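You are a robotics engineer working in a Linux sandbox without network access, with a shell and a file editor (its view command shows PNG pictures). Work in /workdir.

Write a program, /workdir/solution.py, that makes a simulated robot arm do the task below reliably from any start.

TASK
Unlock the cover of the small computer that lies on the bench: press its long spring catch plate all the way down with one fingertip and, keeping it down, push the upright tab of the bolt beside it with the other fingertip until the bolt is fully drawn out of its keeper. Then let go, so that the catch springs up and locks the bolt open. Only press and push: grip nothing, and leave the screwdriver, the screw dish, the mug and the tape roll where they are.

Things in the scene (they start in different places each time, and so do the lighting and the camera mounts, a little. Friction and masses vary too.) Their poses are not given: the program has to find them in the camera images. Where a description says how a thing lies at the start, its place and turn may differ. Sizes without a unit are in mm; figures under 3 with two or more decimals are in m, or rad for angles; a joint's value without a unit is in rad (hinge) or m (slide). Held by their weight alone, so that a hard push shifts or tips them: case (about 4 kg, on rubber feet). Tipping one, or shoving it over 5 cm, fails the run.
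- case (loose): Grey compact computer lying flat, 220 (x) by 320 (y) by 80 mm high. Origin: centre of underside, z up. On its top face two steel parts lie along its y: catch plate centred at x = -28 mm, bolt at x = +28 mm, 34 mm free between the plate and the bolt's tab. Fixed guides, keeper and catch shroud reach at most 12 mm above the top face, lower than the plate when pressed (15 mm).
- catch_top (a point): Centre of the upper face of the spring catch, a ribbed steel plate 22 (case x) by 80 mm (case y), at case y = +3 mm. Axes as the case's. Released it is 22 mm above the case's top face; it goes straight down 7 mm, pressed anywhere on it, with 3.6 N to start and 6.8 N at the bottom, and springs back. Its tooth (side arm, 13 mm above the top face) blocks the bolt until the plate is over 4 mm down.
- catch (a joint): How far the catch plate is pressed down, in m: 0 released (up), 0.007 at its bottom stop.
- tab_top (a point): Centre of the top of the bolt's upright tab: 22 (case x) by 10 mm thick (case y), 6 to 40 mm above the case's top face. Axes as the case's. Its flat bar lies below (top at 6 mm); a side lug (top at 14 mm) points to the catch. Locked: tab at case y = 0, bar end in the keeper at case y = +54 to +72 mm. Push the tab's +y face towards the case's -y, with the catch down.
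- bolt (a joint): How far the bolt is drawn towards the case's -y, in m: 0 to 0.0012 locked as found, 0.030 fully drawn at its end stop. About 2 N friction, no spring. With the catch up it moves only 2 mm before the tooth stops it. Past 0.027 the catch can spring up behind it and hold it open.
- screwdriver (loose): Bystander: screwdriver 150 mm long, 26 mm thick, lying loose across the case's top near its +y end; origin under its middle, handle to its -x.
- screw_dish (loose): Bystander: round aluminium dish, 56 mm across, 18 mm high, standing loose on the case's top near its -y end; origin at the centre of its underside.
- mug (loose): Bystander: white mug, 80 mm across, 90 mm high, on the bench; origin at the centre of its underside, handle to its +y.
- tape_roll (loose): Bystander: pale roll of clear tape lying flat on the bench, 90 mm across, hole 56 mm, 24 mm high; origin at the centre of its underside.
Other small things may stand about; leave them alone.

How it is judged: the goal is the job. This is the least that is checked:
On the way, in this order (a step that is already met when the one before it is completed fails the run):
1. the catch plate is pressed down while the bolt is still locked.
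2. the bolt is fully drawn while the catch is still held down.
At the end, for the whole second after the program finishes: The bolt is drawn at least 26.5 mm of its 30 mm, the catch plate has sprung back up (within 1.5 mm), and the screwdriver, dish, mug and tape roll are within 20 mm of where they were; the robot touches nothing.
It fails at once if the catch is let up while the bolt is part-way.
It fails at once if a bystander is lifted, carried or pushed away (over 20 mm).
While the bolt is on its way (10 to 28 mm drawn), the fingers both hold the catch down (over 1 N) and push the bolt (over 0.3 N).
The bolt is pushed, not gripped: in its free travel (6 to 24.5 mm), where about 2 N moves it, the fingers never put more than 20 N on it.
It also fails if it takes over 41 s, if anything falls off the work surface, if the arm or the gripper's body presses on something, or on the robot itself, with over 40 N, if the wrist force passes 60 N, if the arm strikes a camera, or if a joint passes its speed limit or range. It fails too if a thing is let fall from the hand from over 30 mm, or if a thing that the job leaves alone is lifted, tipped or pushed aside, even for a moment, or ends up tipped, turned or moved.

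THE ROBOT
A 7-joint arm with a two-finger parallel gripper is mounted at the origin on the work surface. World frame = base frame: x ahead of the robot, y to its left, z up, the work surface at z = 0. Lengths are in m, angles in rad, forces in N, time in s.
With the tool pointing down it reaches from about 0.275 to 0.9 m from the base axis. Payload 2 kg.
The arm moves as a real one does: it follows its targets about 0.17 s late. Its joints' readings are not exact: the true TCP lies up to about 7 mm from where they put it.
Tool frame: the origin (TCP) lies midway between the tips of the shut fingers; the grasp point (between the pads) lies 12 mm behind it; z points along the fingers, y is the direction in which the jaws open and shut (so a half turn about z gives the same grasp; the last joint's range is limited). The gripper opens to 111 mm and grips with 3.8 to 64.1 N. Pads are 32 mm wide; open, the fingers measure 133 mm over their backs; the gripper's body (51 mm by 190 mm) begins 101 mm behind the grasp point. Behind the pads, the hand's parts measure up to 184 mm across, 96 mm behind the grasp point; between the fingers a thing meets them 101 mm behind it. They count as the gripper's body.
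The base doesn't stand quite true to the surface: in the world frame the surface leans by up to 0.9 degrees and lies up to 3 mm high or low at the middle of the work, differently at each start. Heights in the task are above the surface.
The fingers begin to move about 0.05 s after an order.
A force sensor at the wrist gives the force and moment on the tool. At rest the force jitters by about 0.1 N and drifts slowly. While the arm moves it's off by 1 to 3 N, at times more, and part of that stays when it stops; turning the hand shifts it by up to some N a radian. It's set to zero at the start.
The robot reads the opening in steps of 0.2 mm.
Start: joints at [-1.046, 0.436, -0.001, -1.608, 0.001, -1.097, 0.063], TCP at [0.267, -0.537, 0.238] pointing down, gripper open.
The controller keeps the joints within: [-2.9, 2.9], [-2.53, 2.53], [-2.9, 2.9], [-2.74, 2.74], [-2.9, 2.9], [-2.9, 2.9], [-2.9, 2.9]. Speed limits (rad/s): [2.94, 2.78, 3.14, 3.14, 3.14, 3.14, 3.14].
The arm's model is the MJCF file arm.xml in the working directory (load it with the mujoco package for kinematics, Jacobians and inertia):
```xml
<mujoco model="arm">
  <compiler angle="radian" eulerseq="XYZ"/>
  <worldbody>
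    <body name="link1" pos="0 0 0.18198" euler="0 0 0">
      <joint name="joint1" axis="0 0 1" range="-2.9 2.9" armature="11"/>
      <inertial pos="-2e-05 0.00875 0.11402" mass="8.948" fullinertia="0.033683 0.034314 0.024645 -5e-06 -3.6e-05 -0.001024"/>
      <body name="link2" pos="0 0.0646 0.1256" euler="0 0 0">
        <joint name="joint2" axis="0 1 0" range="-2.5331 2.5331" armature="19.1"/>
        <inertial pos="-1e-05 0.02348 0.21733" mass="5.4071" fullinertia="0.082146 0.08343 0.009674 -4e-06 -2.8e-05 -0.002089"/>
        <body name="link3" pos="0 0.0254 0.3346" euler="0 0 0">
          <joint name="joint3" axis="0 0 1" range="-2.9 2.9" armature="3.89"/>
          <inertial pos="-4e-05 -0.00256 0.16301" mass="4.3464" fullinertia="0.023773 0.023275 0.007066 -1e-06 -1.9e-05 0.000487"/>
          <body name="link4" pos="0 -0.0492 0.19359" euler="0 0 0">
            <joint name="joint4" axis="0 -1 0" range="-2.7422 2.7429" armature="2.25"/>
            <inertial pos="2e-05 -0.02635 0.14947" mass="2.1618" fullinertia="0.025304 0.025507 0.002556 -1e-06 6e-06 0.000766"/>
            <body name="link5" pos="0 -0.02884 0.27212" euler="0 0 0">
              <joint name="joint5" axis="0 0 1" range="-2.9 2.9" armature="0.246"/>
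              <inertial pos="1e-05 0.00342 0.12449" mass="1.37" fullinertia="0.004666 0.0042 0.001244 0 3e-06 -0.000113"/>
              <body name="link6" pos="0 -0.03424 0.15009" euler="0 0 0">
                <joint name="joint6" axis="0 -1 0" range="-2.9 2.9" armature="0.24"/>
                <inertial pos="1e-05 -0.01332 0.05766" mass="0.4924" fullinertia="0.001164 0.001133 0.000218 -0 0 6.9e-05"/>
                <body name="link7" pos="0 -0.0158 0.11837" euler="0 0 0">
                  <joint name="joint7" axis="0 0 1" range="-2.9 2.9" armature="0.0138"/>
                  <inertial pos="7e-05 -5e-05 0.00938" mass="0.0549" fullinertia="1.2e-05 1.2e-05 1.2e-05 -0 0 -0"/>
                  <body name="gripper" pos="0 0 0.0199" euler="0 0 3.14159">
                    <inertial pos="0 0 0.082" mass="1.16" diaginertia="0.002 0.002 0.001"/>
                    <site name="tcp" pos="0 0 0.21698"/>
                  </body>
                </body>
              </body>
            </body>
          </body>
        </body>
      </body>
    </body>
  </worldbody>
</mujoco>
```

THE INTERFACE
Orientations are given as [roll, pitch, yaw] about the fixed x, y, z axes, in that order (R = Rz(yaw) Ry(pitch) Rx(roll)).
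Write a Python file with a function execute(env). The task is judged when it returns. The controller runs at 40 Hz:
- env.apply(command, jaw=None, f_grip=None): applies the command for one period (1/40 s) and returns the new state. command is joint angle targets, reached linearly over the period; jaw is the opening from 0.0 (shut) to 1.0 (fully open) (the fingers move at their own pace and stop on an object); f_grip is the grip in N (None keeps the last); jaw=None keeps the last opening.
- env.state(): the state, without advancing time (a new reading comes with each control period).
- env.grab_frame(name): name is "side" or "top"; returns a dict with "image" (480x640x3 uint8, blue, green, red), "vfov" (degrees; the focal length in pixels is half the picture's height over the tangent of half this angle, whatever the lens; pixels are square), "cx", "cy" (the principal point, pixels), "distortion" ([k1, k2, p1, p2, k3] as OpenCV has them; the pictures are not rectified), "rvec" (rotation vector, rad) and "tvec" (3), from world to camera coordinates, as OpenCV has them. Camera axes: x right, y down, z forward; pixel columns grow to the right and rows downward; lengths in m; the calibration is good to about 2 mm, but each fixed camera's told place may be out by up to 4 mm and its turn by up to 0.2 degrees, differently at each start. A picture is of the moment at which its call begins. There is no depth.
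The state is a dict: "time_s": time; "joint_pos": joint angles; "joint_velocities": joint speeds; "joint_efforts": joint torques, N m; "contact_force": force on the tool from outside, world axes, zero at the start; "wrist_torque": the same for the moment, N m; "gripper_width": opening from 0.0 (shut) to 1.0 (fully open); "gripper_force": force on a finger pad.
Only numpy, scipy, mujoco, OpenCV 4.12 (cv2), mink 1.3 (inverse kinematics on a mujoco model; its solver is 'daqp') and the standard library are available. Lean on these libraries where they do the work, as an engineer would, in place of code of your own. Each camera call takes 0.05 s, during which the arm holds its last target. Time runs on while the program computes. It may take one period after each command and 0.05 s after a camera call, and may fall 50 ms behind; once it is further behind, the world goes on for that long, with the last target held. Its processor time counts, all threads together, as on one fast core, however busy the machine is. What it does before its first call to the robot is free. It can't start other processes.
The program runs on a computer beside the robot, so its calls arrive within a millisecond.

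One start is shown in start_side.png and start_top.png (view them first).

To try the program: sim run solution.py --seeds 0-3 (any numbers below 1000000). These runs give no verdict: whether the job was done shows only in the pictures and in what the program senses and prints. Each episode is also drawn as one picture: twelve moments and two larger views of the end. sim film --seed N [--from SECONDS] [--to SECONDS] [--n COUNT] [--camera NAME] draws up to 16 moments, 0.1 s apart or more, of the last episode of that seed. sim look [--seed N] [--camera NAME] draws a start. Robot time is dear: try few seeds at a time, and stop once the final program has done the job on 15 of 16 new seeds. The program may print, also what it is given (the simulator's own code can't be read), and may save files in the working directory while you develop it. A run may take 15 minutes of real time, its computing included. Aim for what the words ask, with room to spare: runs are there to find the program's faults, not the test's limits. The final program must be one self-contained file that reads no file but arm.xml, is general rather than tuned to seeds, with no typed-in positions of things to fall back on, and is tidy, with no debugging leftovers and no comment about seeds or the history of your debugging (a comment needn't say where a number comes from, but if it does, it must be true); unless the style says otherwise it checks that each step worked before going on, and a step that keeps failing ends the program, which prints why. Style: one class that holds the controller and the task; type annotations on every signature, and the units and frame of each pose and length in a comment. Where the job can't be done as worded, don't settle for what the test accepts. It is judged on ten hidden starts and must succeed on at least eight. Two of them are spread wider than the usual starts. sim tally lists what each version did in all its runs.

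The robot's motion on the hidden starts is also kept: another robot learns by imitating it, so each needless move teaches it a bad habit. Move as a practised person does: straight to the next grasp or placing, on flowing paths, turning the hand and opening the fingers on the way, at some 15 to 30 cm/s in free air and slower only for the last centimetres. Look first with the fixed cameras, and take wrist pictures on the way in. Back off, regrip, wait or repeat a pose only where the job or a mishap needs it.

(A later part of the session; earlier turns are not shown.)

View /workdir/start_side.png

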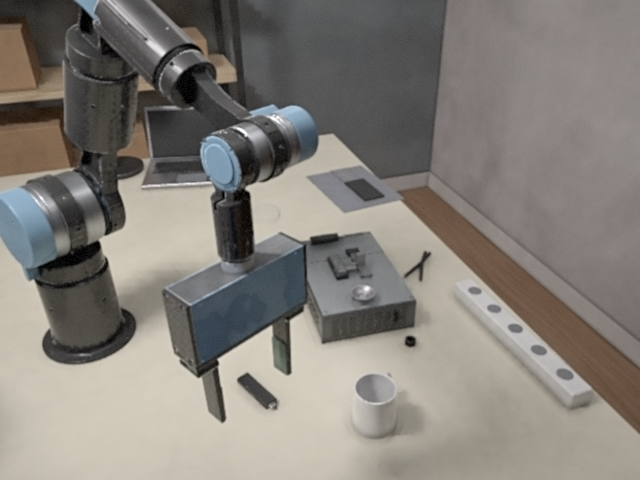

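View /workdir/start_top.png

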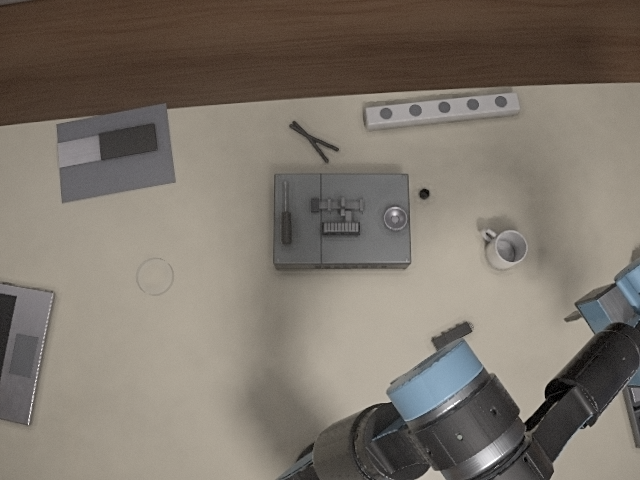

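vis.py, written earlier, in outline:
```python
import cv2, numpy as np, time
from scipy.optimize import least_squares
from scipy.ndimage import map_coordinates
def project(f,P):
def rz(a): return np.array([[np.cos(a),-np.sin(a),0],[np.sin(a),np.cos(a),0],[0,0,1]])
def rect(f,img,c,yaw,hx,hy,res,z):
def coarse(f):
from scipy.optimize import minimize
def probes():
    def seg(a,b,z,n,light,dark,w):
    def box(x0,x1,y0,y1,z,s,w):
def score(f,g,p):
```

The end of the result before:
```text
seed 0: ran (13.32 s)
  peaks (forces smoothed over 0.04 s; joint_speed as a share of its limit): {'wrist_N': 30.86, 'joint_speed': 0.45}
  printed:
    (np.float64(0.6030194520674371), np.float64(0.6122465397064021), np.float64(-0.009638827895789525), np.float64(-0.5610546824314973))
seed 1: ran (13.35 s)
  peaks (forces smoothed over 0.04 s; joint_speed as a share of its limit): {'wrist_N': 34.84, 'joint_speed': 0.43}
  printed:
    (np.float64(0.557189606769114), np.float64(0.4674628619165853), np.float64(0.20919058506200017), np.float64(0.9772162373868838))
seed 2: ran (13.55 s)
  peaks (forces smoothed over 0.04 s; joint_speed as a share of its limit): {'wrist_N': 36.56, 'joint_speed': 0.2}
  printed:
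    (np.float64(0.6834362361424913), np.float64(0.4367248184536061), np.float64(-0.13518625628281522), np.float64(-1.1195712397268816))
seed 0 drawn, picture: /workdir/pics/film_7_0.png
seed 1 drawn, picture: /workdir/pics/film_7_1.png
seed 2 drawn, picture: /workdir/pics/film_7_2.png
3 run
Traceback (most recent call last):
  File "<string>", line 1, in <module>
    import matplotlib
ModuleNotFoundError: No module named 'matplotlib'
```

```bash
cd /workdir; cat > show.py <<'E'
import pickle,glob,numpy as np,cv2
from vis import *
np.set_printoptions(precision=2,suppress=True,linewidth=200,threshold=100000)
rows=[]
for k,fn in enumerate(sorted(glob.glob('data/e_*.pkl'))):
    F,o,shots,log=pickle.load(open(fn,'rb'))
    if k<2: print(fn);print(log[110::3])
    r=[]
    for i,n in((0,'top'),(0,'side'),(1,'side'),(2,'side')):
        f=shots[i][1][n];u,v=project(f,np.array([o[1],o[2],.12])).astype(int)
        r.append(cv2.resize(f['image'][v-60:v+60,u-60:u+60],None,fx=4,fy=4,interpolation=cv2.INTER_CUBIC))
    rows.append(np.hstack(r))
cv2.imwrite('pics/z.png',np.vstack(rows))
E
python show.py
```

View /workdir/pics/z.png

View /workdir/pics/film_7_0.png

```text
data/e_0.00838.pkl
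[[  0.     2.88  -0.05  27.46  50.42  -1.47  17.26  52.76   3.54   0.    -0.27   0.03  -0.1    0.    44.96   0.  ]
 [  0.     2.95  -0.01  29.22  50.13  -1.26  22.71  51.85   3.35   0.27   0.47   0.02  -0.1   -0.    44.96   0.  ]
 [  0.     3.02  -0.    29.9   50.02  -0.85  26.21  51.15   3.54  -0.58   0.23   0.01  -0.1   -0.01  44.96   0.  ]
 [  0.     3.1   -0.    30.    50.    -0.45  28.07  50.7    3.39   0.3   -0.09   0.    -0.1    0.01  44.96   0.  ]
 [  1.     3.17  -0.    30.    50.    -0.2   28.96  50.45   3.35  -0.6   -0.44  -0.02  -0.11  -0.    44.96   0.  ]
 [  1.     3.25  -0.    30.    50.    -0.02  29.28  50.4    3.5   -0.65   0.11  -0.03  -0.11   0.01  44.96   0.  ]
 [  1.     3.33  -0.    30.    50.     0.11  29.48  50.38   3.41  -0.66  -0.01  -0.04  -0.11   0.01  44.96   0.  ]
 [  1.     3.4   -0.    30.    50.     0.12  29.59  50.33   3.14  -0.76   0.12  -0.04  -0.1    0.01  44.96   0.  ]
 [  1.     3.48  -0.    30.    50.     0.02  29.85  50.26   2.99  -0.62   0.1   -0.03  -0.09   0.01  44.96   0.  ]
 [  1.     3.55  -0.    30.    50.    -0.02  29.94  50.16   2.94  -0.61  -0.02  -0.03  -0.09   0.    44.96   0.  ]
 [  2.     3.73  -0.    30.    49.63  -0.12  30.17  50.03   2.82  -0.77  -0.27  -0.03  -0.09   0.    44.96   0.  ]
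 [  2.     3.8   -0.    30.    48.5   -0.12  30.14  49.95   3.04  -0.66  -0.16  -0.03  -0.1    0.01  44.96   0.  ]
 [  2.     3.88  -0.    30.    47.38  -0.21  30.1   49.63   3.04  -0.65  -0.04  -0.04  -0.08  -0.    44.96   0.  ]
 [  2.     3.95  -0.    30.    46.25   0.06  30.4   48.99   2.79  -0.52  -0.12  -0.03  -0.09   0.    44.96   0.  ]
 [  2.     4.03  -0.    30.    45.13   0.45  30.53  48.     2.76  -0.03   0.14  -0.01  -0.1    0.01  44.96   0.  ]
 [  2.     4.1   -0.    30.    44.     0.26  30.5   46.71   3.23  -0.48  -0.11  -0.02  -0.09   0.    44.96   0.  ]
 [  2.     4.17  -0.    30.    42.88   0.14  30.17  45.42   3.19  -0.45  -0.05  -0.02  -0.1    0.    44.96   0.  ]
 [  2.     4.25  -0.    30.    41.75   0.12  30.03  44.25   3.69  -0.45   0.21  -0.01  -0.12   0.01  44.96   0.  ]
 [  2.     4.33  -0.    30.    40.63   0.1   29.97  43.13   2.93  -0.55  -0.48  -0.03  -0.1    0.01  44.96   0.  ]
 [  2.     4.4   -0.    30.    39.5    0.09  30.01  42.03   2.77  -0.69  -0.36  -0.03  -0.09  -0.    44.96   0.  ]
 [  2.     4.47  -0.    30.    38.38   0.06  29.96  40.84   3.27  -0.1   -0.27  -0.02  -0.11   0.    44.96   0.  ]
 [  2.     4.55  -0.    30.    37.25   0.06  29.96  39.76   3.27  -0.11  -0.03  -0.02  -0.11   0.    44.96   0.  ]
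 [  2.     4.62  -0.    30.    36.13   0.02  29.97  38.6    3.23  -0.69   0.03  -0.03  -0.09   0.    44.96   0.  ]
 [  2.     4.7   -0.    30.    35.     0.02  29.97  37.47   3.02  -0.62   0.2   -0.02  -0.1    0.    44.96   0.  ]
 [  2.     4.78  -0.    30.    33.88   0.05  30.    36.38   3.25  -0.89  -0.07  -0.02  -0.11   0.01  44.96   0.  ]
 [  2.     4.85  -0.    30.    32.75   0.05  30.    35.24   3.45  -0.75  -0.28  -0.03  -0.1    0.01  44.96   0.  ]
 [  2.     4.92  -0.    30.    31.63   0.03  29.96  34.1    3.17  -0.23  -0.1   -0.02  -0.09   0.01  44.96   0.  ]
 [  2.     5.    -0.    30.    30.5    0.05  29.97  33.01   3.2   -0.63  -0.24  -0.03  -0.09   0.    44.96   0.  ]
 [  2.     5.08  -0.    30.    29.38   0.03  29.97  31.86   3.48  -0.77  -0.22  -0.03  -0.11  -0.    44.96   0.  ]
 [  2.     5.15  -0.    30.    28.25   0.03  29.93  30.71   2.77  -1.09  -0.32  -0.03  -0.1   -0.    44.96   0.  ]
 [  2.     5.22  -0.    30.    27.13   0.03  29.96  29.6    3.51  -0.7    0.29  -0.03  -0.12   0.    44.96   0.  ]
 [  2.     5.3   -0.    30.    26.     0.05  29.99  28.5    3.48  -0.27  -0.29  -0.02  -0.1    0.01  44.96   0.  ]
 [  2.     5.38  -0.    30.    24.88   0.02  30.01  27.36   2.95  -0.22   0.06  -0.02  -0.1    0.01  44.96   0.  ]
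 [  2.     5.45  -0.    30.    23.75   0.06  29.96  26.25   3.23  -0.7    0.19  -0.04  -0.11  -0.    44.96   0.  ]
 [  2.     5.53  -0.    30.    22.63   0.03  29.94  25.08   3.45  -0.75   0.14  -0.02  -0.11  -0.    44.96   0.  ]
 [  2.     5.6   -0.    30.    21.5    0.03  29.99  23.99   2.96  -0.55   0.04  -0.02  -0.1    0.01  44.96   0.  ]
 [  2.     5.67  -0.    30.    20.38   0.06  29.98  22.86   3.53  -0.38   0.17  -0.03  -0.1   -0.    44.96   0.  ]
 [  2.     5.75  -0.    30.    19.25   0.02  29.97  21.73   3.55  -0.49   0.16  -0.02  -0.11   0.01  44.96   0.  ]
 [  2.     5.83  -0.    30.    18.13   0.04  29.98  20.64   3.2   -0.45  -0.11  -0.02  -0.09   0.01  44.96   0.  ]
 [  2.     5.9   -0.    30.    17.     0.01  29.99  19.61   2.73  -0.51   3.44   0.05   0.17   0.    44.96   1.67]
 [  2.     5.97  -0.    30.    15.88   0.05  30.05  18.71   2.63  -0.82   4.11  -0.07   0.2    0.01  44.96   1.88]
 [  2.     6.05  -0.    30.    14.75   0.05  30.04  17.6    1.97  -0.52   4.26  -0.03   0.28   0.01  44.96   2.13]
 [  2.     6.12  -0.    30.    13.63   0.    30.04  16.43   1.75  -0.22   4.47   0.     0.34   0.    44.96   2.39]
 [  2.     6.2   -0.    30.    12.5    0.    30.06  15.25   1.93  -0.17   5.34   0.04   0.4    0.01  44.96   2.66]
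 [  2.     6.28  -0.    30.    11.38  -0.    30.04  14.1    1.34  -0.12   5.6    0.08   0.47  -0.02  44.96   2.91]
 [  2.     6.35  -0.    30.    10.25  -0.04  30.05  12.96   0.97   0.56   8.36   0.24   0.7   -0.03  44.96   4.29]
 [  3.     6.42  -0.    30.     9.88  -0.13  30.14  12.54  -0.61   0.43  22.74   0.09   1.41  -0.04  44.96  11.44]
 [  3.     6.5   -0.    30.     9.88  -0.12  30.19  12.46  -1.28  -0.18  25.62  -0.12   1.64  -0.04  44.96  12.78]
 [  3.     6.58  -0.    30.     9.88  -0.14  30.27  12.47  -1.9   -0.43  26.23  -0.17   1.8   -0.03  45.15  13.11]
 [  3.     6.65  -0.    30.     9.88  -0.08  30.23  12.44  -2.14  -0.46  27.03  -0.18   1.9   -0.03  45.15  13.52]
 [  3.     6.72  -0.    30.     9.88  -0.11  30.27  12.43  -2.13  -0.43  27.49  -0.2    1.92  -0.04  45.15  13.67]
 [  3.     6.8   -0.    30.     9.88  -0.07  30.24  12.44  -2.38  -0.44  27.56  -0.2    1.94  -0.03  45.15  13.68]
 [  3.     6.88  -0.    30.     9.88  -0.07  30.29  12.44  -2.37  -0.6   27.43  -0.2    1.95  -0.03  45.15  13.68]
 [  4.     7.05   0.    28.5   10.34  -0.09  30.31  12.43  -2.35  -0.56  27.52  -0.21   1.96  -0.04  45.15  13.7 ]
 [  4.     7.12   0.    27.    10.82  -0.1   30.25  12.39  -2.48  -0.39  28.11  -0.16   1.97  -0.04  45.15  13.93]
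 [  4.     7.2    0.    25.5   11.34  -0.12  30.2   12.34  -3.13   2.27  30.88   0.37   2.2   -0.1   45.15  15.47]
 [  4.     7.28   0.    24.    11.88  -0.04  30.08  12.52  -3.19   5.25  27.05   1.13   2.17  -0.17  45.15  13.66]
 [  4.     7.35   0.    22.5   12.3   -0.01  29.89  12.74  -3.11   8.61  22.71   1.99   2.06  -0.23  45.15  11.29]
 [  4.     7.42   0.    21.    12.58  -0.03  29.82  12.92  -2.89  11.    18.54   2.6    1.83  -0.28  45.15   9.38]
 [  4.     7.5    0.    19.5   12.74   0.12  29.35  13.07  -0.81  11.79  15.31   2.71   1.31  -0.31  45.15   7.59]
 [  4.     7.58   0.    18.    12.82   0.53  28.05  13.13   1.26  10.83  12.39   2.43   0.72  -0.28  44.96   6.36]
 [  4.     7.65   0.    16.5   12.82   0.85  26.49  13.2    2.33   9.47  11.72   2.27   0.43  -0.26  44.96   5.94]
 [  4.     7.72   0.    15.    12.81   1.    24.74  13.16   2.37   9.33  10.88   2.2    0.33  -0.25  44.96   5.69]
 [  4.     7.8    0.    13.5   12.79   1.12  23.13  13.17   2.85   9.59  11.26   2.17   0.28  -0.25  44.96   5.64]
 [  4.     7.88   0.    12.    12.78   1.2   21.55  13.19   3.06   9.51  11.51   2.17   0.24  -0.25  44.96   5.61]
 [  4.     7.95   0.    10.5   12.77   1.32  20.05  13.18   2.87   9.11  11.31   2.17   0.24  -0.25  44.96   5.63]
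 [  4.     8.03   0.     9.    12.75   1.3   18.57  13.22   3.06   9.24  11.07   2.2    0.23  -0.25  44.96   5.65]
 [  4.     8.1    0.     7.5   12.74   1.33  17.08  13.14   3.07   9.57  11.74   2.32   0.25  -0.23  44.96   6.11]
 [  4.     8.18   0.     6.    12.72   1.37  15.9   13.16   1.98  11.57  11.06   2.72   0.43  -0.19  44.96   6.81]
 [  4.     8.25   0.     4.5   12.71   1.4   14.57  13.19   2.15  11.25  11.31   2.76   0.5   -0.21  44.96   6.99]
 [  4.     8.32   0.     3.    12.69   1.43  13.09  13.16   2.33  11.15  11.76   2.79   0.52  -0.22  44.96   7.07]
 [  4.     8.4    0.     1.5   12.68   1.45  11.63  13.17   1.78  11.72  11.6    2.82   0.53  -0.21  44.96   7.09]
 [  4.     8.47   0.     0.    12.68   1.44  10.14  13.18   2.02  11.74  11.46   2.83   0.52  -0.21  44.96   7.11]
 [  4.     8.55   0.    -1.5   12.66   1.46   8.68  13.2    1.88  12.04  11.25   2.84   0.53  -0.21  44.96   7.11]
 [  4.     8.62   0.    -3.    12.64   1.45   7.16  13.18   2.18  11.31  10.99   2.84   0.55  -0.22  44.96   7.13]
 [  4.     8.7    0.    -4.5   12.62   1.47   5.66  13.16   1.84  11.72  11.8    2.86   0.55  -0.22  44.96   7.15]
 [  4.     8.78   0.    -6.    12.62   1.49   4.11  13.17   2.5   12.38  11.54   2.85   0.55  -0.22  44.96   7.16]
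 [  4.     8.85   0.    -7.5   12.61   1.44   2.64  13.17   1.41  12.    11.55   2.86   0.56  -0.22  44.96   7.15]
 [  4.     8.93   0.    -9.    12.6    1.47   1.13  13.14   1.71  11.62  12.19   2.85   0.54  -0.21  44.96   7.13]
 [  4.     9.     0.   -10.5   12.61   1.49  -0.45  13.14   1.83  11.21  12.32   2.81   0.56  -0.2   44.96   7.1 ]
 [  4.     9.07   0.   -12.    12.62   1.44  -2.03  13.08   1.87  10.96  12.05   2.77   0.53  -0.21  44.96   7.05]
 [  4.     9.15   0.   -13.5   12.62   1.5   -3.5   13.13   2.04  11.61  11.99   2.75   0.5   -0.19  44.96   6.97]
 [  4.     9.22   0.   -15.    12.63   1.51  -5.03  13.14   1.77  10.95  11.77   2.71   0.49  -0.2   44.96   6.88]
 [  4.     9.3    0.   -16.5   12.64   1.52  -6.57  13.13   2.19  11.08  11.77   2.68   0.45  -0.19  44.96   6.79]
 [  4.     9.38   0.   -18.    12.64   1.49  -8.16  13.07   2.26  11.27  11.69   2.66   0.43  -0.19  44.96   6.7 ]
 [  4.     9.45   0.   -19.5   12.64   1.45  -9.75  13.04   2.3   10.34  11.86   2.51   0.37  -0.17  44.96   6.59]
 [  4.     9.53   0.   -21.    12.64   1.5  -11.29  13.1    2.61  10.4   11.46   2.48   0.35  -0.16  44.96   6.49]
 [  5.     9.6    0.   -22.    12.63   1.55 -12.79  13.12   2.15  11.27  12.76   2.94   0.47  -0.08  44.96   7.99]
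 [  5.     9.68   0.   -22.    12.63   1.53 -12.97  13.11   0.81  15.57  10.62   3.73   0.74   0.01  44.96   9.13]
 [  5.     9.75   0.   -22.    12.63   1.55 -12.97  13.12   0.99  16.4    9.95   3.92   0.71   0.02  44.96   9.4 ]
 [  5.     9.82   0.   -22.    12.63   1.54 -12.95  13.13   1.13  16.89  10.07   3.98   0.72   0.03  44.96   9.68]
 [  6.    10.     0.   -22.    14.88   1.54 -12.96  13.14   1.19  16.72   9.55   3.94   0.69   0.03  44.96   9.61]
 [  6.    10.07   0.   -22.    17.13   1.53 -13.04  13.27   2.73  16.18   0.45   3.76   0.33   0.25  44.96   9.13]
 [  6.    10.15   0.   -22.    19.38   1.37 -13.1   13.77   5.19  17.71  -4.98   4.04  -0.06   0.36  44.96   9.86]
 [  6.    10.22   0.   -22.    21.63   1.15 -13.23  14.9    6.02  17.88  -7.81   4.22  -0.31   0.49  44.96  10.87]
 [  6.    10.3    0.   -22.    23.88   0.87 -13.3   16.74   6.5   18.14  -9.21   4.3   -0.25   0.57  44.96  11.09]
 [  6.    10.38   0.   -22.    26.13   0.46 -13.37  18.7    5.54  18.49 -10.93   4.4   -0.11   0.6   44.96  10.95]
 [  6.    10.45   0.   -22.    28.38   0.05 -13.35  20.73   4.43  19.17 -15.11   4.51  -0.01   0.64  44.96   9.51]
 [  6.    10.53   0.   -22.    30.63  -0.72 -13.41  22.49   4.02  18.89 -15.     4.6    0.15   0.63  44.96   9.67]
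 [  6.    10.6    0.   -22.    32.88  -1.29 -13.64  24.44   4.06  17.88 -14.11   4.35   0.23   0.59  44.96   9.08]
 [  6.    10.68   0.   -22.    35.13  -1.67 -13.86  26.57   3.19  17.96 -14.07   4.42   0.41   0.58  44.96   9.17]
 [  6.    10.75   0.   -22.    37.38  -1.9  -13.96  28.72   2.59  17.39 -13.97   4.38   0.46   0.55  44.96   9.03]
 [  6.    10.82   0.   -22.    39.63  -2.05 -14.1   30.93   2.71  16.91 -13.94   4.31   0.48   0.56  44.96   8.86]
 [  6.    10.9    0.   -22.    41.88  -2.12 -14.1   33.22   3.08  16.71 -13.96   4.13   0.42   0.52  44.96   8.43]
 [  6.    10.97   0.   -22.    44.13  -2.25 -14.27  35.46   3.35  14.51 -12.16   3.66   0.28   0.46  44.96   7.41]
 [  6.    11.05   0.   -22.    46.38  -2.53 -16.5   38.08   3.98  -0.35   0.56  -0.1   -0.1   -0.    44.96   0.  ]
 [  6.    11.12   0.   -22.    48.63  -2.21 -20.94  40.95   2.84  -1.2   -0.24  -0.05  -0.09   0.01  44.96   0.  ]
 [  6.    11.2    0.   -22.    50.88  -1.05 -22.15  44.06   2.56  -0.55  -0.68  -0.04  -0.11   0.01  44.96   0.  ]
 [  6.    11.28   0.   -22.    53.13  -0.39 -22.33  47.1    2.61  -0.92  -0.13  -0.04  -0.09   0.    44.96   0.  ]
 [  6.    11.35   0.   -22.    55.38  -0.04 -22.47  49.88   2.68  -0.59  -0.13  -0.01  -0.08   0.    44.96   0.  ]
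 [  6.    11.43   0.   -22.    57.63   0.13 -22.5   52.4    3.68  -0.84  -1.    -0.02  -0.11   0.01  44.96   0.  ]
 [  7.    11.5    0.   -22.    57.63   0.17 -22.47  54.74   3.1   -0.54  -0.88  -0.02  -0.09   0.    44.96   0.  ]
 [  7.    11.57   0.   -22.    57.63   0.34 -22.39  56.53   3.31  -0.25   0.03  -0.02  -0.11   0.    44.96   0.  ]
 [  7.    11.65   0.   -22.    57.63   0.38 -22.36  57.39   3.15  -0.33   0.37  -0.02  -0.1    0.01  44.96   0.  ]
 [  7.    11.72   0.   -22.    57.63   0.25 -22.46  57.51   3.39  -0.47   0.08  -0.01  -0.11   0.01  44.96   0.  ]
 [  7.    11.8    0.   -22.    57.63   0.09 -22.34  57.51   3.39  -0.23  -0.07  -0.01  -0.1    0.01  44.96   0.  ]
 [  7.    11.88   0.   -22.    57.63  -0.02 -22.16  57.5    3.38  -0.45  -0.32  -0.02  -0.11   0.01  44.96   0.  ]]
data/e_0.03123.pkl
[[  0.     2.88  -2.81  28.92  50.42 -15.25  25.04  52.88   2.33   0.53  -0.22   0.02  -0.04   0.03  44.96   0.  ]
 [  0.     2.95  -0.87  29.67  50.13  -9.15  27.    51.75   1.09   0.65   0.21   0.02  -0.03   0.02  44.96   0.  ]
 [  0.     3.02  -0.11  29.96  50.02  -5.2   28.24  50.93   1.69  -0.44   0.33   0.01  -0.02   0.03  44.96   0.  ]
 [  0.     3.1   -0.    30.    50.    -2.77  29.    50.53   1.48   0.32  -0.18   0.01  -0.02   0.02  44.96   0.  ]
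 [  1.     3.17  -0.    30.    50.    -1.51  29.38  50.37   1.61  -0.22  -0.04  -0.    -0.     0.03  44.96   0.  ]
 [  1.     3.25  -0.    30.    50.    -0.89  29.5   50.38   1.84  -0.27  -0.25   0.01  -0.     0.02  44.96   0.  ]
 [  1.     3.33  -0.    30.    50.    -0.61  29.56  50.38   1.41   0.05   0.03   0.     0.     0.02  44.96   0.  ]
 [  1.     3.4   -0.    30.    50.    -0.35  29.66  50.37   1.3    0.03   0.27  -0.01   0.01   0.02  44.96   0.  ]
 [  1.     3.48  -0.    30.    50.    -0.19  29.82  50.28   1.54  -0.09   0.17  -0.     0.     0.02  44.96   0.  ]
 [  1.     3.55  -0.    30.    50.    -0.11  29.93  50.16   1.93  -0.05  -0.17  -0.     0.     0.03  44.96   0.  ]
 [  2.     3.73  -0.    30.    49.63   0.06  30.11  50.     1.83  -0.11  -0.34   0.01   0.01   0.03  44.96   0.  ]
 [  2.     3.8   -0.    30.    48.5    0.02  30.12  49.94   1.89  -0.04  -0.32   0.     0.     0.02  44.96   0.  ]
 [  2.     3.88  -0.    30.    47.38   0.02  30.19  49.67   1.61   0.35  -0.35   0.01   0.03   0.02  44.96   0.  ]
 [  2.     3.95  -0.    30.    46.25   0.5   30.03  48.99   1.39   0.1   -0.25  -0.    -0.01   0.02  44.96   0.  ]
 [  2.     4.03  -0.    30.    45.13   0.77  29.79  48.     1.16   0.6   -0.14   0.    -0.     0.02  44.96   0.  ]
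 [  2.     4.1   -0.    30.    44.     0.4   29.87  46.64   1.6    0.23  -0.53   0.01  -0.     0.03  44.96   0.  ]
 [  2.     4.17  -0.    30.    42.88   0.17  29.94  45.39   1.5   -0.09   0.06  -0.     0.01   0.03  44.96   0.  ]
 [  2.     4.25  -0.    30.    41.75   0.09  29.98  44.21   1.14  -0.14  -0.21   0.     0.01   0.02  44.96   0.  ]
 [  2.     4.33  -0.    30.    40.63   0.05  30.    43.08   1.43   0.21  -0.01   0.     0.01   0.02  44.96   0.  ]
 [  2.     4.4   -0.    30.    39.5    0.01  29.96  41.97   1.36   0.28   0.2    0.     0.01   0.03  44.96   0.  ]
 [  2.     4.47  -0.    30.    38.38   0.    29.96  40.86   1.09  -0.1   -0.01  -0.     0.01   0.02  44.96   0.  ]
 [  2.     4.55  -0.    30.    37.25   0.    29.98  39.73   1.74  -0.28   0.05   0.01   0.     0.03  44.96   0.  ]
 [  2.     4.62  -0.    30.    36.13   0.    29.97  38.62   1.39  -0.38   0.23  -0.01   0.01   0.02  44.96   0.  ]
 [  2.     4.7   -0.    30.    35.     0.01  29.95  37.53   1.2   -0.17  -0.14   0.     0.01   0.02  44.96   0.  ]
 [  2.     4.78  -0.    30.    33.88  -0.02  29.94  36.36   1.62  -0.01   0.45  -0.01   0.     0.02  44.96   0.  ]
 [  2.     4.85  -0.    30.    32.75  -0.04  29.97  35.21   1.65  -0.43   0.52  -0.     0.01   0.03  44.96   0.  ]
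 [  2.     4.92  -0.    30.    31.63  -0.05  29.98  34.1    1.22   0.03  -0.06  -0.     0.01   0.02  44.96   0.  ]
 [  2.     5.    -0.    30.    30.5   -0.    29.96  32.99   0.84  -0.1    0.32  -0.     0.01   0.02  44.96   0.  ]
 [  2.     5.08  -0.    30.    29.38   0.02  29.97  31.87   1.37   0.16   0.08   0.     0.01   0.01  44.96   0.  ]
 [  2.     5.15  -0.    30.    28.25  -0.01  29.95  30.73   1.68  -0.14   0.63  -0.01   0.01   0.03  44.96   0.  ]
 [  2.     5.22  -0.    30.    27.13  -0.    29.95  29.6    2.04   0.07   0.38  -0.     0.01   0.03  44.96   0.  ]
 [  2.     5.3   -0.    30.    26.    -0.01  29.97  28.5    1.33   0.02   0.31  -0.01   0.01   0.02  44.96   0.  ]
 [  2.     5.38  -0.    30.    24.88   0.03  29.91  27.36   1.32   0.01  -0.11  -0.01   0.01   0.02  44.96   0.  ]
 [  2.     5.45  -0.    30.    23.75  -0.02  29.94  26.23   1.11  -0.16   0.18  -0.01   0.01   0.02  44.96   0.  ]
 [  2.     5.53  -0.    30.    22.63  -0.01  30.    25.09   1.55  -0.26   0.4   -0.01   0.     0.03  44.96   0.  ]
 [  2.     5.6   -0.    30.    21.5    0.02  29.93  24.02   1.47   0.51  -0.06  -0.     0.01   0.02  44.96   0.  ]
 [  2.     5.67  -0.    30.    20.38  -0.01  29.95  22.84   1.63   0.14   0.1    0.01   0.     0.03  44.96   0.  ]
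 [  2.     5.75  -0.    30.    19.25  -0.04  29.96  21.71   1.76   0.08   0.19  -0.01   0.01   0.03  44.96   0.  ]
 [  2.     5.83  -0.    30.    18.13  -0.03  29.94  20.62   1.2   -0.12   0.07   0.     0.01   0.03  44.96   0.  ]
 [  2.     5.9   -0.    30.    17.    -0.03  29.97  19.49   1.31   1.01   3.16   0.15   0.13   0.01  44.96   1.58]
 [  2.     5.97  -0.    30.    15.88  -0.04  30.    18.54   0.61   1.55   3.64   0.23   0.2   -0.01  44.96   1.81]
 [  2.     6.05  -0.    30.    14.75  -0.07  30.    17.43   0.93   0.79   4.54   0.27   0.23  -0.    44.96   2.05]
 [  2.     6.12  -0.    30.    13.63  -0.08  30.03  16.26   1.14   1.4    4.56   0.33   0.26  -0.01  44.96   2.31]
 [  2.     6.2   -0.    30.    12.5   -0.09  30.02  15.14   0.9    2.18   5.3    0.39   0.29  -0.03  44.96   2.57]
 [  2.     6.28  -0.    30.    11.38  -0.12  30.02  14.02   0.74   1.99   5.75   0.43   0.31  -0.03  44.96   2.82]
 [  2.     6.35  -0.    30.    10.25  -0.15  30.04  12.87   0.43   2.23   5.84   0.47   0.33  -0.03  44.96   3.07]
 [  3.     6.42  -0.    30.     9.5   -0.26  30.18  11.98   0.74   4.4   20.37   1.     0.83  -0.1   44.96  10.16]
 [  3.     6.5   -0.    30.     9.5   -0.35  30.28  11.58  -0.65   4.65  31.26   1.05   1.38  -0.11  44.96  15.7 ]
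 [  3.     6.58  -0.    30.     9.5   -0.37  30.29  11.53  -0.9    5.98  33.7    1.29   1.55  -0.14  44.96  16.83]
 [  3.     6.65  -0.    30.     9.5   -0.34  30.28  11.54  -1.33   5.92  33.84   1.31   1.66  -0.14  44.96  16.92]
 [  3.     6.72  -0.    30.     9.5   -0.39  30.24  11.54  -1.57   5.97  34.14   1.35   1.7   -0.15  44.96  16.98]
 [  3.     6.8   -0.    30.     9.5   -0.39  30.22  11.53  -1.57   6.14  33.89   1.37   1.73  -0.15  44.96  17.01]
 [  3.     6.88  -0.    30.     9.5   -0.34  30.21  11.55  -1.57   6.23  34.08   1.37   1.73  -0.16  44.96  17.03]
 [  4.     7.05   0.    29.     9.95  -0.37  30.24  11.54  -1.69   6.06  33.99   1.38   1.73  -0.15  44.96  17.04]
 [  4.     7.12   0.    27.5   10.62  -0.37  30.24  11.51  -1.61   6.16  34.25   1.38   1.74  -0.16  44.96  17.04]
 [  4.     7.2    0.    26.    11.29  -0.45  30.12  11.6   -1.12   9.34  31.94   2.12   1.51  -0.23  44.96  15.99]
 [  4.     7.28   0.    24.5   11.85  -0.46  30.    11.8    0.22  12.44  27.17   2.97   1.03  -0.28  44.96  13.65]
 [  4.     7.35   0.    23.    12.28  -0.5   29.72  11.96   1.08  16.43  24.1    3.65   0.57  -0.35  44.96  11.97]
 [  4.     7.42   0.    21.5   12.62  -0.5   29.    12.07   1.71  16.28  20.11   3.77   0.4   -0.42  44.96   9.99]
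 [  4.     7.5    0.    20.    12.83  -0.45  27.57  12.21   1.77  13.15  16.14   3.14   0.35  -0.35  44.96   7.81]
 [  4.     7.58   0.    18.5   12.92  -0.33  25.86  12.33   1.41  10.27  12.66   2.5    0.33  -0.27  44.96   6.22]
 [  4.     7.65   0.    17.    12.92  -0.23  23.88  12.4    0.92   7.14   9.85   1.87   0.31  -0.18  44.96   4.87]
 [  4.     7.72   0.    15.5   12.85  -0.16  21.95  12.41   1.47   5.87   8.72   1.56   0.25  -0.15  44.96   4.16]
 [  4.     7.8    0.    14.    12.76  -0.15  20.3   12.4    1.36   6.49   9.22   1.61   0.23  -0.16  44.96   4.25]
 [  4.     7.88   0.    12.5   12.69  -0.17  18.81  12.39   1.75   6.74   8.91   1.71   0.23  -0.17  44.96   4.52]
 [  4.     7.95   0.    11.    12.62  -0.26  17.33  12.33   1.71   6.76  10.14   1.84   0.24  -0.18  44.96   4.85]
 [  4.     8.03   0.     9.5   12.58  -0.25  15.91  12.33   1.93   8.03  10.63   1.96   0.25  -0.2   44.96   5.19]
 [  4.     8.1    0.     8.    12.56  -0.32  14.61  12.27   2.27  10.19  11.84   2.49   0.07  -0.13  44.96   6.4 ]
 [  4.     8.18   0.     6.5   12.57  -0.28  13.25  12.26   2.44  10.26  11.98   2.53   0.11  -0.13  44.96   6.46]
 [  4.     8.25   0.     5.    12.57  -0.3   11.83  12.26   2.2   11.    11.52   2.54   0.1   -0.14  44.96   6.47]
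 [  4.     8.32   0.     3.5   12.57  -0.26  10.37  12.22   2.24  10.46  11.49   2.54   0.11  -0.14  44.96   6.47]
 [  4.     8.4    0.     2.    12.57  -0.31   8.86  12.18   2.47  10.28  11.48   2.55   0.09  -0.13  44.96   6.47]
 [  4.     8.47   0.     0.5   12.55  -0.29   7.36  12.17   2.52  10.4   10.97   2.55   0.08  -0.13  44.96   6.46]
 [  4.     8.55   0.    -1.    12.53  -0.26   5.89  12.18   2.5   10.66  11.23   2.54   0.08  -0.14  44.96   6.47]
 [  4.     8.62   0.    -2.5   12.51  -0.3    4.41  12.15   2.83  10.61  11.17   2.55   0.07  -0.13  44.96   6.49]
 [  4.     8.7    0.    -4.    12.49  -0.3    2.91  12.14   2.3   10.44  10.91   2.57   0.08  -0.13  44.96   6.51]
 [  4.     8.78   0.    -5.5   12.47  -0.31   1.4   12.11   2.76  10.46  10.9    2.58   0.07  -0.13  44.96   6.53]
 [  4.     8.85   0.    -7.    12.45  -0.28  -0.06  12.1    2.4   10.39  11.44   2.57   0.06  -0.14  44.96   6.55]
 [  4.     8.93   0.    -8.5   12.44  -0.29  -1.56  12.07   2.34  10.86  10.94   2.58   0.06  -0.14  44.96   6.55]
 [  4.     9.     0.   -10.    12.42  -0.25  -3.03  12.04   2.45  10.48  10.81   2.58   0.07  -0.13  44.96   6.53]
 [  4.     9.07   0.   -11.5   12.39  -0.23  -4.52  12.06   2.27  10.2   10.89   2.58   0.06  -0.13  44.96   6.53]
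 [  4.     9.15   0.   -13.    12.37  -0.24  -6.01  12.02   2.41  10.12  11.66   2.57   0.06  -0.13  44.96   6.53]
 [  4.     9.22   0.   -14.5   12.37  -0.26  -7.53  11.99   2.97  10.13  11.37   2.57   0.06  -0.13  44.96   6.51]
 [  4.     9.3    0.   -16.    12.35  -0.3   -9.02  11.94   3.12  10.58  11.     2.54   0.05  -0.12  44.96   6.46]
 [  4.     9.38   0.   -17.5   12.34  -0.22 -10.46  11.96   1.93  10.22  10.84   2.53   0.05  -0.12  44.96   6.4 ]
 [  4.     9.45   0.   -19.    12.3   -0.27 -12.02  11.92   2.48  10.19  10.82   2.51   0.05  -0.12  44.96   6.36]
 [  4.     9.53   0.   -20.5   12.28  -0.25 -13.54  11.9    2.5   10.36  10.79   2.49   0.05  -0.12  44.96   6.34]
 [  4.     9.6    0.   -22.    12.28  -0.23 -14.36  11.84   4.76  17.27  15.68   4.1   -0.5    0.06  44.96   9.87]
 [  5.     9.68   0.   -22.    12.28  -0.22 -14.47  11.84   3.9   20.11  17.79   4.68  -0.41   0.19  44.96  11.16]
 [  5.     9.75   0.   -22.    12.28  -0.2  -14.53  11.81   3.41  22.23  20.66   5.1   -0.43   0.26  44.96  12.14]
 [  5.     9.82   0.   -22.    12.28  -0.23 -14.63  11.85   3.12  23.07  20.54   5.24  -0.46   0.3   44.96  12.4 ]
 [  6.    10.     0.   -22.    13.78  -0.22 -14.64  11.85   3.01  22.83  19.67   5.17  -0.45   0.32  44.96  12.35]
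 [  6.    10.07   0.   -22.    16.03  -0.27 -14.63  11.86   3.52  21.55  16.04   4.91  -0.58   0.35  44.96  11.37]
 [  6.    10.15   0.   -22.    18.28  -0.28 -14.56  12.12   5.56  19.12   6.16   4.5   -0.78   0.34  44.96  10.65]
 [  6.    10.22   0.   -22.    20.53  -0.46 -14.58  12.68   6.93  15.16  -5.14   3.76  -0.82   0.38  44.96  10.01]
 [  6.    10.3    0.   -22.    22.78  -0.91 -14.58  14.13   5.81  13.    -5.71   3.37  -0.56   0.42  44.96   9.46]
 [  6.    10.38   0.   -22.    25.03  -1.32 -14.59  16.12   4.72  12.93  -5.95   3.25  -0.34   0.4   44.96   8.7 ]
 [  6.    10.45   0.   -22.    27.28  -1.77 -14.61  18.32   4.05  12.65  -5.85   3.1   -0.18   0.37  44.96   7.88]
 [  6.    10.53   0.   -22.    29.53  -2.36 -14.58  20.45   1.96  11.28  -8.57   2.73   0.08   0.36  44.96   5.63]
 [  6.    10.6    0.   -22.    31.78  -2.84 -14.6   22.49   2.04  10.34  -8.77   2.66   0.22   0.34  44.96   5.47]
 [  6.    10.68   0.   -22.    34.03  -2.92 -14.65  24.71   0.84  10.82  -8.32   2.62   0.28   0.31  44.96   5.39]
 [  6.    10.75   0.   -22.    36.28  -3.01 -14.7   26.93   1.19  10.51  -8.45   2.6    0.3    0.31  44.96   5.31]
 [  6.    10.82   0.   -22.    38.53  -2.96 -14.75  29.22   1.62  10.88  -7.8    2.56   0.31   0.31  44.96   5.21]
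 [  6.    10.9    0.   -22.    40.78  -2.89 -14.83  31.49   1.31  10.08  -7.5    2.51   0.3    0.31  44.96   5.08]
 [  6.    10.97   0.   -22.    43.03  -2.8  -14.99  33.78   1.23   9.43  -7.16   2.38   0.32   0.3   44.96   4.8 ]
 [  6.    11.05   0.   -22.    45.28  -2.56 -15.5   36.16  -1.44   7.05  -1.5    0.69   0.31   0.03  44.96   0.  ]
 [  6.    11.12   0.   -22.    47.53  -0.42 -19.6   39.82   1.79  -0.63  -0.26  -0.04  -0.02   0.03  44.96   0.  ]
 [  6.    11.2    0.   -22.    49.78   0.24 -21.39  43.33   1.23  -0.13   0.38  -0.02   0.     0.01  44.96   0.  ]
 [  6.    11.28   0.   -22.    52.03  -0.03 -21.77  46.25   1.56  -0.02  -0.03  -0.     0.01   0.02  44.96   0.  ]
 [  6.    11.35   0.   -22.    54.28  -0.15 -21.96  48.87   2.12  -0.1   -0.21   0.01   0.     0.03  44.96   0.  ]
 [  6.    11.43   0.   -22.    56.53  -0.17 -22.03  51.28   1.36  -0.31  -0.46   0.     0.01   0.01  44.96   0.  ]
 [  7.    11.5    0.   -22.    57.28  -0.21 -22.13  53.67   1.33  -0.2   -0.09  -0.     0.     0.03  44.96   0.  ]
 [  7.    11.57   0.   -22.    57.28  -0.08 -22.27  55.69   1.44  -0.12  -0.08   0.     0.     0.02  44.96   0.  ]
 [  7.    11.65   0.   -22.    57.28   0.06 -22.35  56.82   1.21  -0.26  -0.01  -0.    -0.     0.02  44.96   0.  ]
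 [  7.    11.72   0.   -22.    57.28  -0.08 -22.3   57.12   1.12  -0.17  -0.16  -0.     0.     0.02  44.96   0.  ]
 [  7.    11.8    0.   -22.    57.28  -0.22 -22.21  57.15   1.22  -0.05  -0.43   0.01   0.     0.02  44.96   0.  ]
 [  7.    11.88   0.   -22.    57.28  -0.22 -22.17  57.18   1.14  -0.14  -0.34   0.01   0.01   0.01  44.96   0.  ]
 [  7.    11.95   0.   -22.    57.28  -0.24 -22.18  57.19   1.05  -0.16  -0.33   0.01   0.01   0.02  44.96   0.  ]]
```

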